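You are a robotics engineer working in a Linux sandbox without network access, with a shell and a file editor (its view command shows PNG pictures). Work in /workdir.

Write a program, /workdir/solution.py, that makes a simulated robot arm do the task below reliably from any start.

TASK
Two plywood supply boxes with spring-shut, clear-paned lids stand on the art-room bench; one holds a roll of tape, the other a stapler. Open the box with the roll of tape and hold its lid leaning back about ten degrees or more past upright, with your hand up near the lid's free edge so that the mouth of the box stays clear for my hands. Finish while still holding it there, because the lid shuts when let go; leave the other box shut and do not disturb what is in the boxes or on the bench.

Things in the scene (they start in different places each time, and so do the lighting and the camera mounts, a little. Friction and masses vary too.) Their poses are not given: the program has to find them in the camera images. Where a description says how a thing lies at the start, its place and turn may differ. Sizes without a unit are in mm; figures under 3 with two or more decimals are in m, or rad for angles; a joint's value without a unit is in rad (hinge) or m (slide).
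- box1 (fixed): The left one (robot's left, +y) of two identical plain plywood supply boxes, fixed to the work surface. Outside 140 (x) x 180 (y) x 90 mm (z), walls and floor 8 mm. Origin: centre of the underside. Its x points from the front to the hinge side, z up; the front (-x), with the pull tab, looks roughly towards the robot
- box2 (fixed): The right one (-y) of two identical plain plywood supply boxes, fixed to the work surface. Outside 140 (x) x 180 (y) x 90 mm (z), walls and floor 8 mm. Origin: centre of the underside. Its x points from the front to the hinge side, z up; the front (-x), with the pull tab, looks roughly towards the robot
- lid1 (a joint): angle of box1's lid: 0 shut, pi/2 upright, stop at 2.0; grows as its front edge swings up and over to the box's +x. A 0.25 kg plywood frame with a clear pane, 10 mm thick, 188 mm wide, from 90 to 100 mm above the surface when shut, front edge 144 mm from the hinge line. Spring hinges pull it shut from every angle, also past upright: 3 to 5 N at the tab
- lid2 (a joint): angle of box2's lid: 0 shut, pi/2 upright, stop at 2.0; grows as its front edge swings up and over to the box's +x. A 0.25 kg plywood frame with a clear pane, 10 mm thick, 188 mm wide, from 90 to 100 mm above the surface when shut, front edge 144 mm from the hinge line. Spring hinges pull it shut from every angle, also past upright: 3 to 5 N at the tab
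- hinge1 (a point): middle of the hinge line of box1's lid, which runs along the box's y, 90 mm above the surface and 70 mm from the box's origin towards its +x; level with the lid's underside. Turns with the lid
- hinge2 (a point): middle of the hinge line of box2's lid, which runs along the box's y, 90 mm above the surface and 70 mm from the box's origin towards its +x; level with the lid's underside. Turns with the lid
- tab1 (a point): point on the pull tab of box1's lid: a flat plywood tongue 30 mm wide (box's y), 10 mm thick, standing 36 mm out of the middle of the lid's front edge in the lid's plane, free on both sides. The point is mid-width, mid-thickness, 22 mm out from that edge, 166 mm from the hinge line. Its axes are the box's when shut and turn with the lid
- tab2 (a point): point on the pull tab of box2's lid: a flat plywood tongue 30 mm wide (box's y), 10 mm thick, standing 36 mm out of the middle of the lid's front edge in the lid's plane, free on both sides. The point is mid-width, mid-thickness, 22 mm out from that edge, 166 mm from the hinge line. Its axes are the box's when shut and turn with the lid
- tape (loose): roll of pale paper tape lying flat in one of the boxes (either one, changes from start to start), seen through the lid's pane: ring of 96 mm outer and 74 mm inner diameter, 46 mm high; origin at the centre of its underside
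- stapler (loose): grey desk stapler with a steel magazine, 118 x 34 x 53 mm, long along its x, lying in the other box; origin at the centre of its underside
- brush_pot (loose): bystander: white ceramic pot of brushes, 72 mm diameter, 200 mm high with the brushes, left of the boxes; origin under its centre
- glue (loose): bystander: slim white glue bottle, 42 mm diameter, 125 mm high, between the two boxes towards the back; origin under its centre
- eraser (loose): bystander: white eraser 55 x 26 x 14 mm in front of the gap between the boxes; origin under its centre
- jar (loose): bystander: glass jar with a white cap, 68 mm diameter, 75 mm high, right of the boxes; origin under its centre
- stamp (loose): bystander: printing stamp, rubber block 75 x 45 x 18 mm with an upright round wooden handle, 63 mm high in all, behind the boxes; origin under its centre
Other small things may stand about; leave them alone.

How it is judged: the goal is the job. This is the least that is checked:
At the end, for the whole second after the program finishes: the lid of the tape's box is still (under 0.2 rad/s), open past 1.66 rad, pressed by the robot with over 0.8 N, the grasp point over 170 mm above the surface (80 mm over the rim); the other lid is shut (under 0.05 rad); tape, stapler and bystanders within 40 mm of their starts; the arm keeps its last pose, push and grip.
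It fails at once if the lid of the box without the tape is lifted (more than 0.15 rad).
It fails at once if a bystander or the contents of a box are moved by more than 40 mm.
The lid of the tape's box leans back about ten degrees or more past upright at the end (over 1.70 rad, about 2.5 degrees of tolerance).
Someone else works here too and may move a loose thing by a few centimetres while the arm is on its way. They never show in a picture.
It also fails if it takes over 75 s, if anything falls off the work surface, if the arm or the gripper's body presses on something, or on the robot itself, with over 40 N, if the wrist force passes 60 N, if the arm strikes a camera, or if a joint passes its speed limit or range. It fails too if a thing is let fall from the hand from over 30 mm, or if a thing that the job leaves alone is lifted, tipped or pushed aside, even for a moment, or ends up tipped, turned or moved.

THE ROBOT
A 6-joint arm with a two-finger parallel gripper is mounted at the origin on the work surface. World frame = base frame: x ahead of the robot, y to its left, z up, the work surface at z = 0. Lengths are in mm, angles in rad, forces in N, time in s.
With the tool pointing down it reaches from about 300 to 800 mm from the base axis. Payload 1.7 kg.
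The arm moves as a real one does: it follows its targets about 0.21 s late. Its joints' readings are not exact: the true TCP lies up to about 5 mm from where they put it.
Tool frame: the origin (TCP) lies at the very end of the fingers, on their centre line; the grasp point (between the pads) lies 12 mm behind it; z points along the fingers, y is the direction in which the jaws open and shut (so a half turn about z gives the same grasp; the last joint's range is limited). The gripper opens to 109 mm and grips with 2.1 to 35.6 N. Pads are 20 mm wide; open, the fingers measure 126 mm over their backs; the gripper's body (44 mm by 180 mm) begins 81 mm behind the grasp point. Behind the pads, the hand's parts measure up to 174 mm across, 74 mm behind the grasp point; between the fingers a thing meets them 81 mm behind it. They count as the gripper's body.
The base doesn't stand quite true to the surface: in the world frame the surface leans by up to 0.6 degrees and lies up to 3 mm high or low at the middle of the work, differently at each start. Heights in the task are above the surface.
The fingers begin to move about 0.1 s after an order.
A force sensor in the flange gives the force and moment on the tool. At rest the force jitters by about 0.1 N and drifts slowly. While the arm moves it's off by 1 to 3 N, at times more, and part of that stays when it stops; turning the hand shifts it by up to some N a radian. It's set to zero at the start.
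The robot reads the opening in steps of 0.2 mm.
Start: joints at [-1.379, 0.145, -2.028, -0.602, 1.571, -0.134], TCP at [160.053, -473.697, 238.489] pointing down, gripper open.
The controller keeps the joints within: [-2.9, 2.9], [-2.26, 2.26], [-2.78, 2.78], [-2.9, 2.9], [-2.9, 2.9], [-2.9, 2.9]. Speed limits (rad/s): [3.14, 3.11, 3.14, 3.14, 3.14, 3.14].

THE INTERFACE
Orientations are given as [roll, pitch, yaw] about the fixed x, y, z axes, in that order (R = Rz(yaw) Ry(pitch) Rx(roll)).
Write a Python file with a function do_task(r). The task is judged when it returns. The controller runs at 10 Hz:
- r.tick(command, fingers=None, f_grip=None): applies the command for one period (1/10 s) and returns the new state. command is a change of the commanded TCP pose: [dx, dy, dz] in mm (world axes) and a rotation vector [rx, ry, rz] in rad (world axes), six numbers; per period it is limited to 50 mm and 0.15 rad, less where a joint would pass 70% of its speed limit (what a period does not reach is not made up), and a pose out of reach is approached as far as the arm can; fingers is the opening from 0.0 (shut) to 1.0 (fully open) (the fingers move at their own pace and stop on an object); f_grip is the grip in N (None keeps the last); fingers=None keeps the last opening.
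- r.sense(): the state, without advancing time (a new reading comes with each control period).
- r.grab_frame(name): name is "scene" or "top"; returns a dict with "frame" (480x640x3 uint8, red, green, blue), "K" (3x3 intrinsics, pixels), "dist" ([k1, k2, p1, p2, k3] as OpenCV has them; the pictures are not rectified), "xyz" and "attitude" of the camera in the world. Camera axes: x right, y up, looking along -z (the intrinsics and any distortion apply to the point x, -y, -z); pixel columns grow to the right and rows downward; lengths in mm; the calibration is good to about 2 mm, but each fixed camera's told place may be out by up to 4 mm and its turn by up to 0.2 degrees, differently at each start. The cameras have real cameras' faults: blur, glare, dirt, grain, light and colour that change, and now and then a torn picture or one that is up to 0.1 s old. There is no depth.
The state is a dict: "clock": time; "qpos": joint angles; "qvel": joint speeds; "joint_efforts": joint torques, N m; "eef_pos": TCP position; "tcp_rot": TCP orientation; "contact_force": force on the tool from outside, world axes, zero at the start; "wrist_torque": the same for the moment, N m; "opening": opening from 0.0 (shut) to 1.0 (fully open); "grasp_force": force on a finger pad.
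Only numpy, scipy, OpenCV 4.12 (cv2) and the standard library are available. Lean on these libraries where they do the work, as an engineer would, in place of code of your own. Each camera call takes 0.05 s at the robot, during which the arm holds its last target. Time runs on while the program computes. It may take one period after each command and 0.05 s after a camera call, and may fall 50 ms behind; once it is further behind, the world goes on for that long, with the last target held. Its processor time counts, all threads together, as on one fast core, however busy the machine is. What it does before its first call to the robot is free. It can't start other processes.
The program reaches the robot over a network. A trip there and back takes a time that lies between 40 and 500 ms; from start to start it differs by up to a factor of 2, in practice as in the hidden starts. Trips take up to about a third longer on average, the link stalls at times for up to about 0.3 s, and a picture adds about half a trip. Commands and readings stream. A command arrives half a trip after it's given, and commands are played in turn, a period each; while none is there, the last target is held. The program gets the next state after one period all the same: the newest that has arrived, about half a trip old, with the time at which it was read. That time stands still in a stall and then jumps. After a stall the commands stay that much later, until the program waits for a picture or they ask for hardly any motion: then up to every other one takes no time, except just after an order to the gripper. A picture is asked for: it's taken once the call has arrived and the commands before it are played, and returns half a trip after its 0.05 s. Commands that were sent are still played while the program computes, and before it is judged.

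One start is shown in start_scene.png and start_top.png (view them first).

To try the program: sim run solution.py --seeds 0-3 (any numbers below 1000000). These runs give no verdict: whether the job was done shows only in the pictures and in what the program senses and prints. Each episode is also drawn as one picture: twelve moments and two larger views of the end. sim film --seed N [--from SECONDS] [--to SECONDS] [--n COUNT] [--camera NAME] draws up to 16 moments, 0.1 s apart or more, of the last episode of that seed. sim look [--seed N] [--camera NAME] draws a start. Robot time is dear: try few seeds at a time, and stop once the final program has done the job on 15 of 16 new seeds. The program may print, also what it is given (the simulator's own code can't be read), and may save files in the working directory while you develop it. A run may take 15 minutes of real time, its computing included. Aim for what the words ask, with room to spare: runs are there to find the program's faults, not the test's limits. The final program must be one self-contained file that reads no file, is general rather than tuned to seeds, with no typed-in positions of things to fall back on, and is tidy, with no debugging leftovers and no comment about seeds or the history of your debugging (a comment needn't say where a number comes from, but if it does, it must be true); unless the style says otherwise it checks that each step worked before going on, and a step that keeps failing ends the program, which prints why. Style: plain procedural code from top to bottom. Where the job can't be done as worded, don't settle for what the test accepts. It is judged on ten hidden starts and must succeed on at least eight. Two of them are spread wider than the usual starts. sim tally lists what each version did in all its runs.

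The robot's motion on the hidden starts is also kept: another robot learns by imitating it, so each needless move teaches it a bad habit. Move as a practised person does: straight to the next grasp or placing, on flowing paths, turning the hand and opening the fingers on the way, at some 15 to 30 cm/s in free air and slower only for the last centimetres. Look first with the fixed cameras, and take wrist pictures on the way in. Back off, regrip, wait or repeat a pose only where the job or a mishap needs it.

View /workdir/start_scene.png

View /workdir/start_top.png

```bash
cd /workdir; ls -la; sim --help; sim run --help; sim look --help; sim film --help; python3 -V; nproc
```

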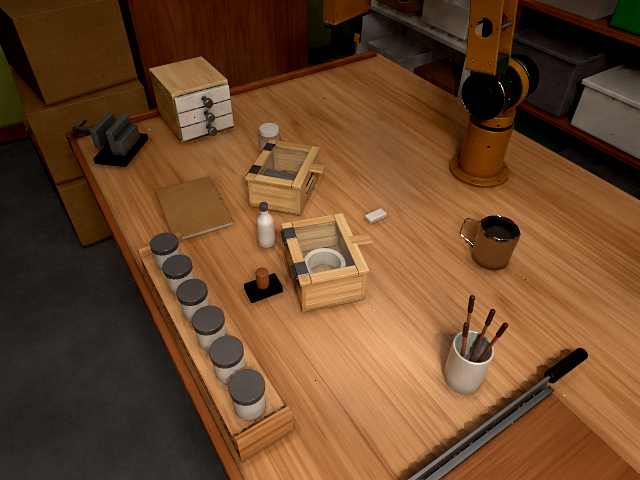

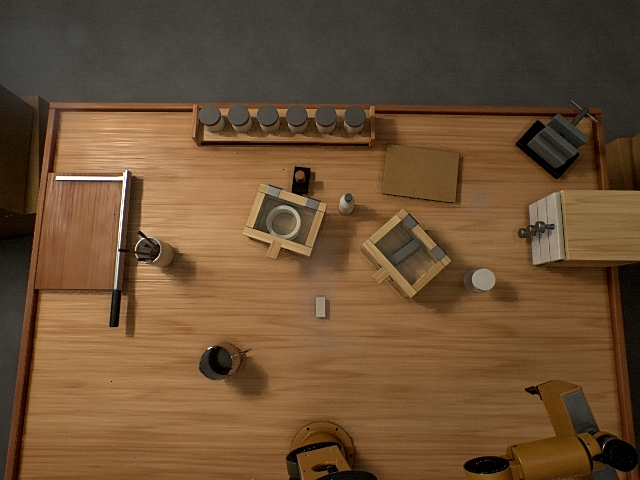

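```text
total 960
drwxr-xr-x  3 agent agent   4096 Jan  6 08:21 .
drwxr-xr-x 23 root  root    4096 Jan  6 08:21 ..
drwxr-xr-x  2 agent agent   4096 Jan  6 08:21 pics
-rw-r--r--  1 agent agent 499566 Jan  1  1970 start_scene.png
-rw-r--r--  1 agent agent 467348 Jan  1  1970 start_top.png
usage: sim [-h] {run,look,film,tally} ...

positional arguments:
  {run,look,film,tally}

options:
  -h, --help            show this help message and exit
usage: sim run [-h] [--seeds SEEDS] [--film] program

positional arguments:
  program

options:
  -h, --help     show this help message and exit
  --seeds SEEDS
  --film
usage: sim look [-h] [--seed SEED] [--camera CAMERA]

options:
  -h, --help       show this help message and exit
  --seed SEED
  --camera CAMERA
usage: sim film [-h] [--seed SEED] [--from START] [--to STOP] [--n N]
                [--camera CAMERA]

options:
  -h, --help       show this help message and exit
  --seed SEED
  --from START
  --to STOP
  --n N
  --camera CAMERA
Python 3.13.15
4
```

```bash
cd /workdir; mkdir -p data; cat > grab.py <<'E'
import numpy as np, pickle, glob, time
def do_task(r):
    s=r.sense()
    out={'s':s,'top':[],'scene':[]}
    for i in range(3):
        for n in('top','scene'):
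            out[n].append(r.grab_frame(n))
    print(r.sense())
    for n in('top','scene'):
        print({k:v for k,v in out[n][0].items() if k!='frame'})
    k=len(glob.glob('/workdir/data/g*.pkl'))
    pickle.dump(out,open('/workdir/data/g%03d.pkl'%k,'wb'))
E
time sim run grab.py --seeds 0-1; ls data pics; sim look --seed 2; ls pics
```

```text
seed 0: ran (3.88 s)
  peaks (forces smoothed over 0.04 s; joint_speed as a share of its limit): {'wrist_N': 0.01, 'joint_speed': 0.0}
  printed:
    {'clock': 2.45, 'qpos': array([-1.3789749 ,  0.14557632, -2.02913204, -0.60193208,  1.57078305,
           -0.13397688]), 'qvel': array([0.00049875, 0.00036948, 0.00402185, 0.00298294, 0.00102685,
           0.00057069]), 'joint_efforts': array([-5.04116365e-02, -1.72257174e+01,  1.30223565e+01, -3.14942890e+00,
            6.13921021e-03,  1.19363309e-06]), 'eef_pos': array([ 159.9719524 , -473.23438105,  237.66625152]), 'tcp_rot': array([-3.14134134e+00,  1.96398202e-03, -1.24499776e+00]), 'contact_force': array([-0.03266854,  0.15165633, -0.09629498]), 'wrist_torque': array([ 0.00023855, -0.00063062, -0.00142572]), 'grasp_force': 0.0, 'opening': 1.0001838573267146}
    {'K': array([[432.11333333,   0.        , 324.15333333],
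           [  0.        , 431.56666667, 239.78666667],
           [  0.        ,   0.        ,   1.        ]]), 'dist': array([-0.0562 ,  0.06441,  0.0006 ,  0.00081, -0.02084]), 'xyz': array([ 384.63723442,  -15.50983952, 1221.53493645]), 'attitude': array([ 0.16345901,  0.00361659, -1.57668534])}
    {'K': array([[489.59,   0.  , 316.41],
           [  0.  , 489.59, 217.19],
           [  0.  ,   0.  ,   1.  ]]), 'dist': array([0., 0., 0., 0., 0.]), 'xyz': array([1043.040708  ,  733.07930383,  888.89733674]), 'attitude': array([ 0.82256828, -0.0100804 ,  2.56427279])}
seed 1: ran (3.11 s)
  peaks (forces smoothed over 0.04 s; joint_speed as a share of its limit): {'wrist_N': 0.06, 'joint_speed': 0.0}
  printed:
    {'clock': 1.7333, 'qpos': array([-1.37904253,  0.14485781, -2.02911759, -0.60191961,  1.57079156,
           -0.13399665]), 'qvel': array([ 0.00143096,  0.00052046,  0.00157932, -0.0022849 ,  0.00119297,
           -0.00094273]), 'joint_efforts': array([ 1.30090904e-01, -2.57975366e+01,  1.29797012e+01, -3.15976119e+00,
            1.24593294e-02, -3.19106699e-02]), 'eef_pos': array([ 159.94684803, -473.27073589,  238.02581983]), 'tcp_rot': array([-3.14142912e+00,  1.24881667e-03, -1.24504577e+00]), 'contact_force': array([0.24190381, 0.06321293, 0.02541036]), 'wrist_torque': array([ 0.00088249,  0.00229678, -0.0022265 ]), 'grasp_force': 0.0, 'opening': 1.0001838573267146}
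    {'K': array([[432.11333333,   0.        , 324.15333333],
           [  0.        , 431.56666667, 239.78666667],
           [  0.        ,   0.        ,   1.        ]]), 'dist': array([-0.0562 ,  0.06441,  0.0006 ,  0.00081, -0.02084]), 'xyz': array([ 378.80144137,    1.46969315, 1243.65193525]), 'attitude': array([ 1.62757225e-01,  1.02292016e-03, -1.59111823e+00])}
    {'K': array([[489.59,   0.  , 316.41],
           [  0.  , 489.59, 217.19],
           [  0.  ,   0.  ,   1.  ]]), 'dist': array([0., 0., 0., 0., 0.]), 'xyz': array([1052.21339429,  714.22332491,  842.78270977]), 'attitude': array([ 0.83983529, -0.01178874,  2.54242201])}
2 run
data:
g000.pkl
g001.pkl

pics:
picture: /workdir/pics/look_1.png
look_1.png

real	0m6.519s
user	0m0.026s
sys	0m0.007s
```

```bash
cd /workdir; sim run grab.py --seeds 2-23 | grep -E "^seed"; cat > mont.py <<'E'
import pickle,cv2,numpy as np,glob
fs=sorted(glob.glob('data/g*.pkl'))
for n in('top','scene'):
  for b in range(0,len(fs),12):
    ims=[]
    for f in fs[b:b+12]:
        im=pickle.load(open(f,'rb'))[n][0]['frame'][:,:,::-1]
        im=im[100:400,120:540] if n=='top' else im[80:380,100:520]
        ims.append(im)
    cv2.imwrite(f'pics/m_{n}{b}.png',np.vstack([np.hstack(ims[i:i+4]) for i in range(0,12,4)]))
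E
python3 mont.py
```

View /workdir/pics/m_top0.png

View /workdir/pics/m_top12.png

View /workdir/pics/m_scene0.png

```text
seed 2: ran (3.18 s)
seed 3: ran (3.9 s)
seed 4: ran (3.03 s)
seed 5: ran (4.09 s)
seed 6: ran (3.69 s)
seed 7: ran (3.11 s)
seed 8: ran (4.53 s)
seed 9: ran (4.17 s)
seed 10: ran (3.81 s)
seed 11: ran (3.18 s)
seed 12: ran (3.29 s)
seed 13: ran (3.7 s)
seed 14: ran (3.99 s)
seed 15: ran (3.22 s)
seed 16: ran (3.82 s)
seed 17: ran (3.95 s)
seed 18: ran (4.33 s)
seed 19: ran (3.23 s)
seed 20: ran (3.48 s)
seed 21: ran (3.28 s)
seed 22: ran (4.21 s)
seed 23: ran (4.38 s)
```

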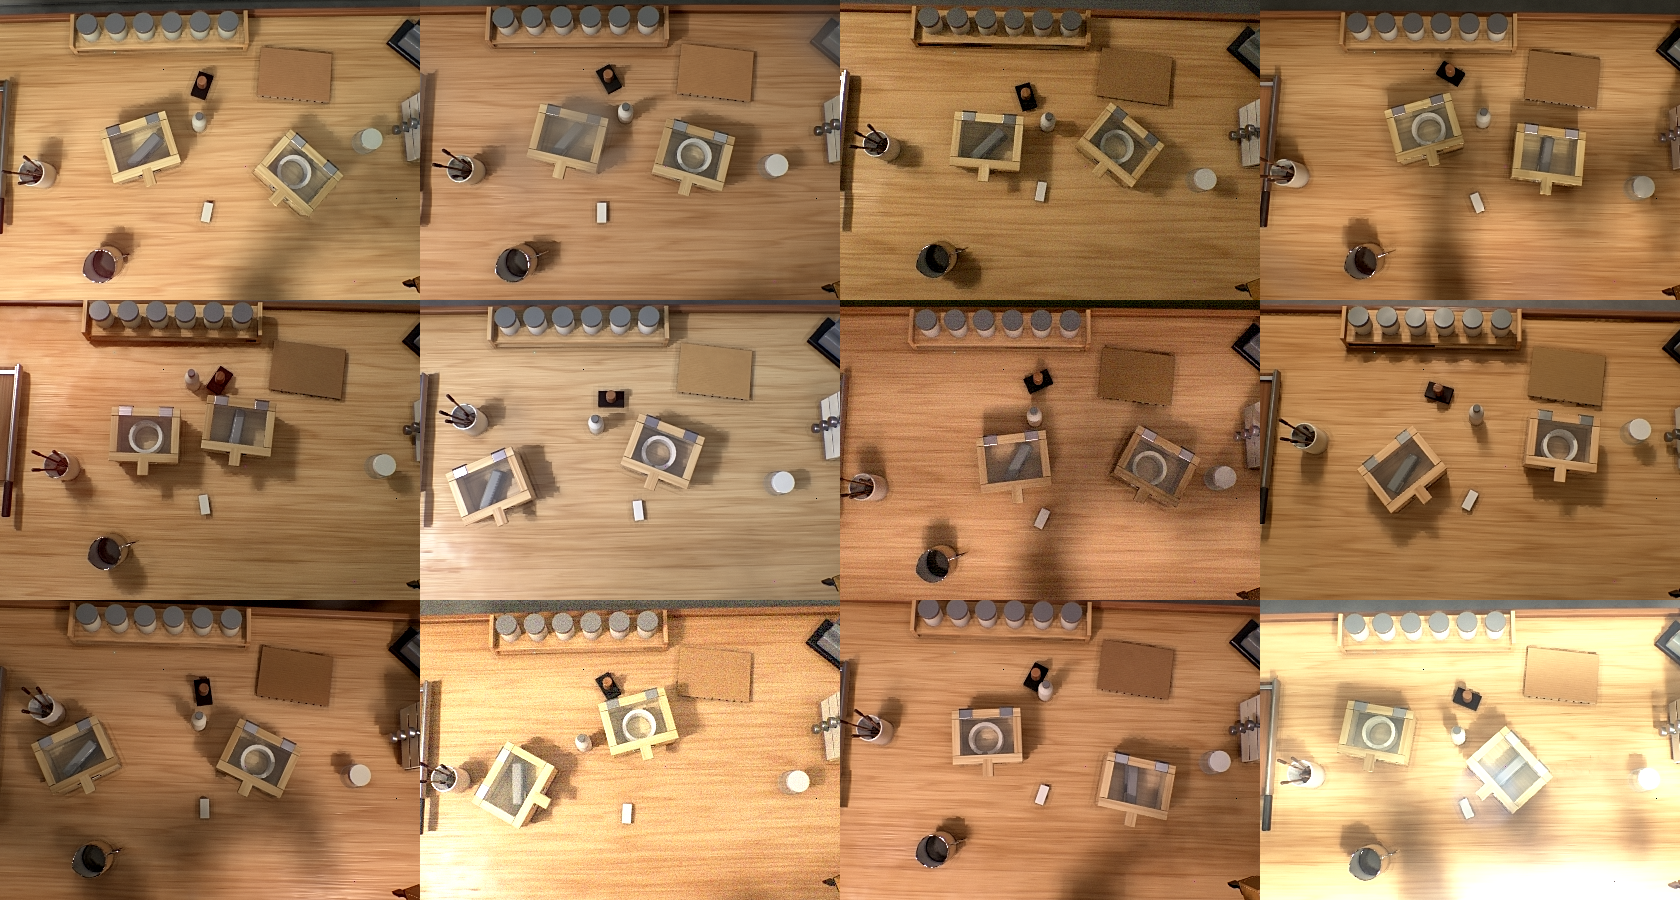

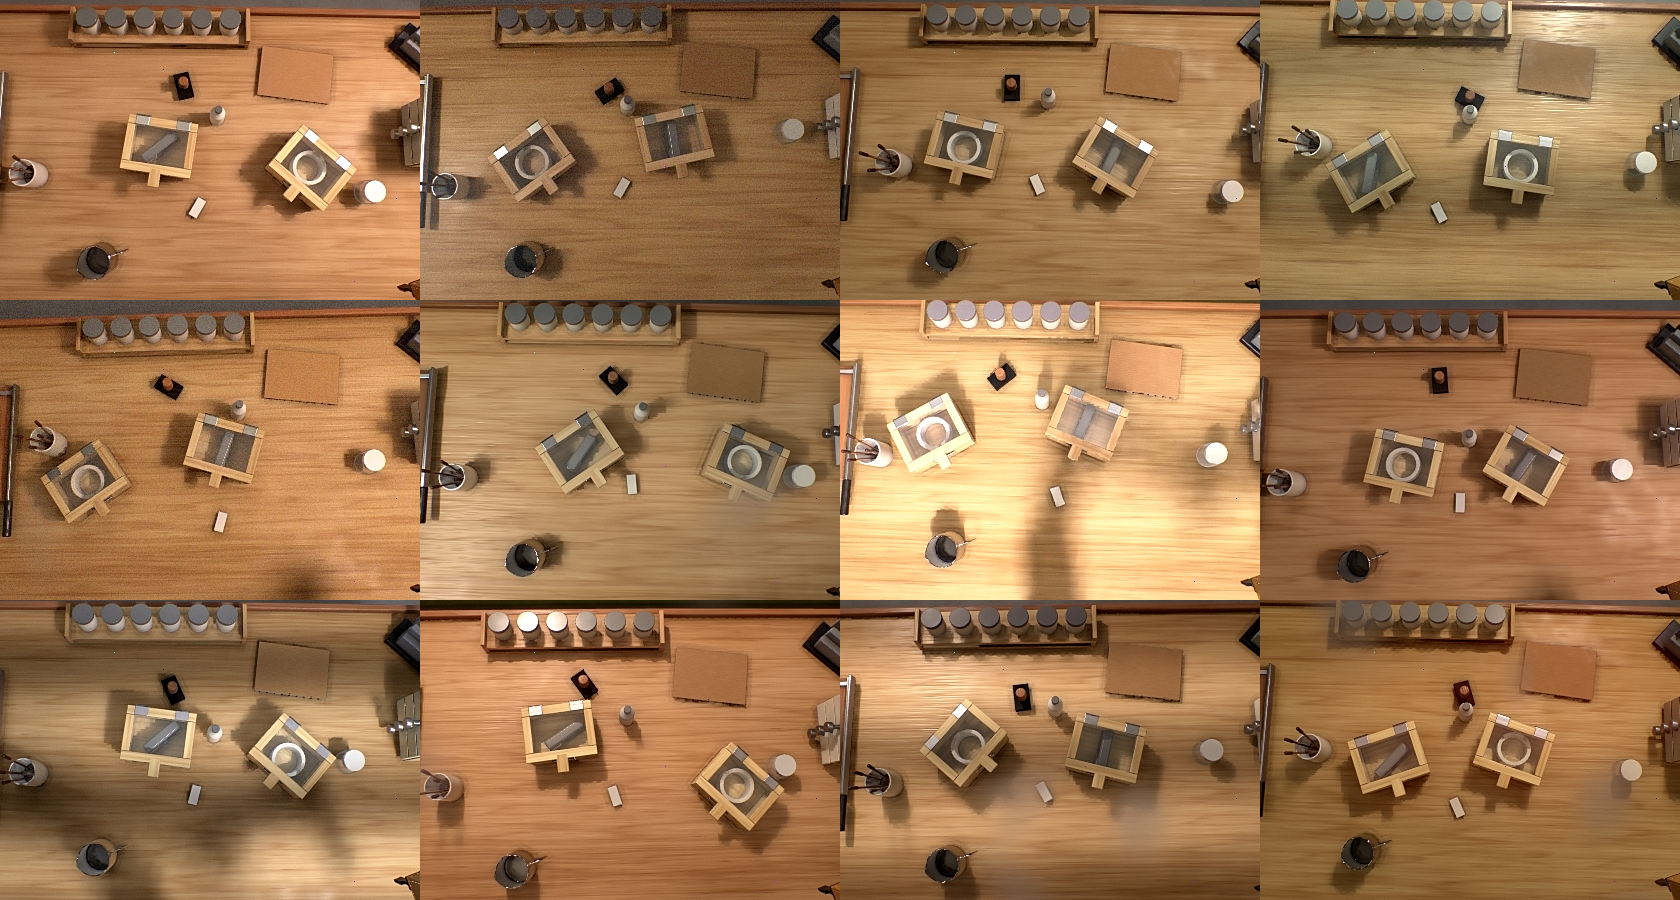

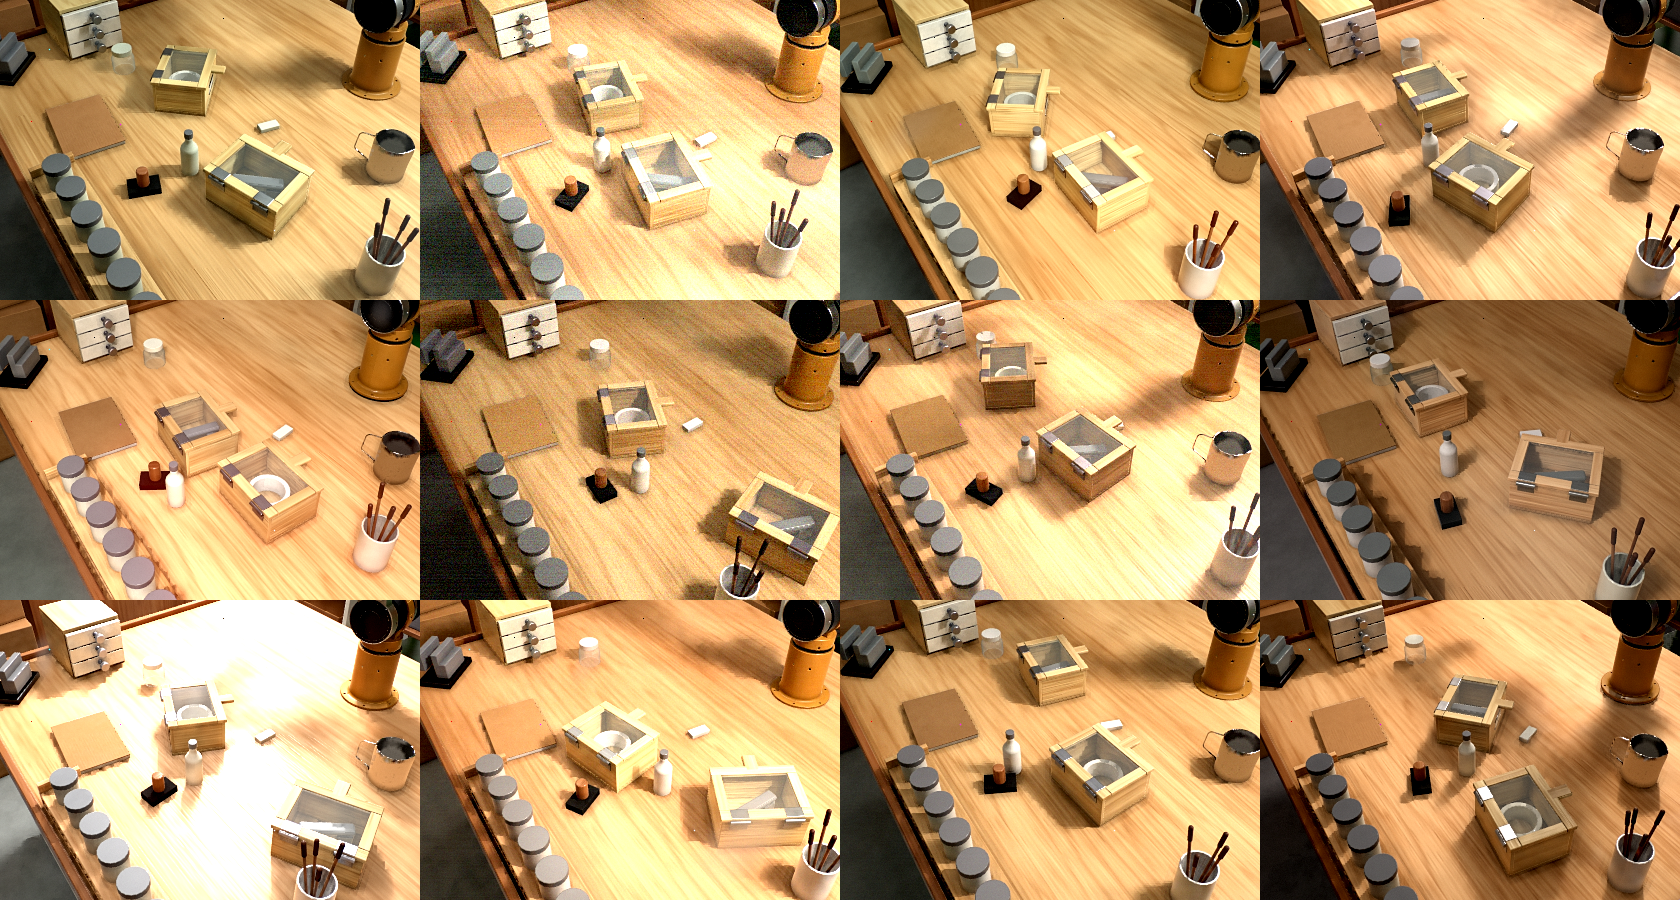

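```bash
cd /workdir; cat > vis.py <<'E'
import pickle,cv2,numpy as np,glob
from scipy.spatial.transform import Rotation as Rot
def load(k): return pickle.load(open('data/g%03d.pkl'%k,'rb'))
def project(cam,P):
    R=Rot.from_euler('xyz',cam['attitude']).as_matrix()
    p=((P.reshape(-1,3)-cam['xyz'])@R)*[1,-1,-1]
    x,y=p[:,0]/p[:,2],p[:,1]/p[:,2];k1,k2,p1,p2,k3=cam['dist'];r2=x*x+y*y
    f=1+r2*(k1+r2*(k2+r2*k3))
    u=x*f+2*p1*x*y+p2*(r2+2*x*x);v=y*f+p1*(r2+2*y*y)+2*p2*x*y
    K=cam['K'];return np.stack([K[0,0]*u+K[0,2],K[1,1]*v+K[1,2]],-1).reshape(P.shape[:-1]+(2,))
def rect(cam,img,xs,ys,z):
    X,Y=np.meshgrid(xs,ys,indexing='ij')
    uv=project(cam,np.stack([X,Y,X*0+z],-1)).astype('f4')
    return cv2.remap(img,uv,None,cv2.INTER_CUBIC)
if __name__=='__main__':
    rows=[]
    for k in(0,3):
        d=load(k)
        for n in('top','scene'):
            img=np.mean([c['frame'] for c in d[n]],0).astype('u1')
            rows.append(rect(d[n][0],img,np.arange(720,400,-.7),np.arange(400,-400,-.7),100)[:,:,::-1])
    cv2.imwrite('pics/r.png',np.vstack(rows))
E
python3 vis.py
```

View /workdir/pics/r.png

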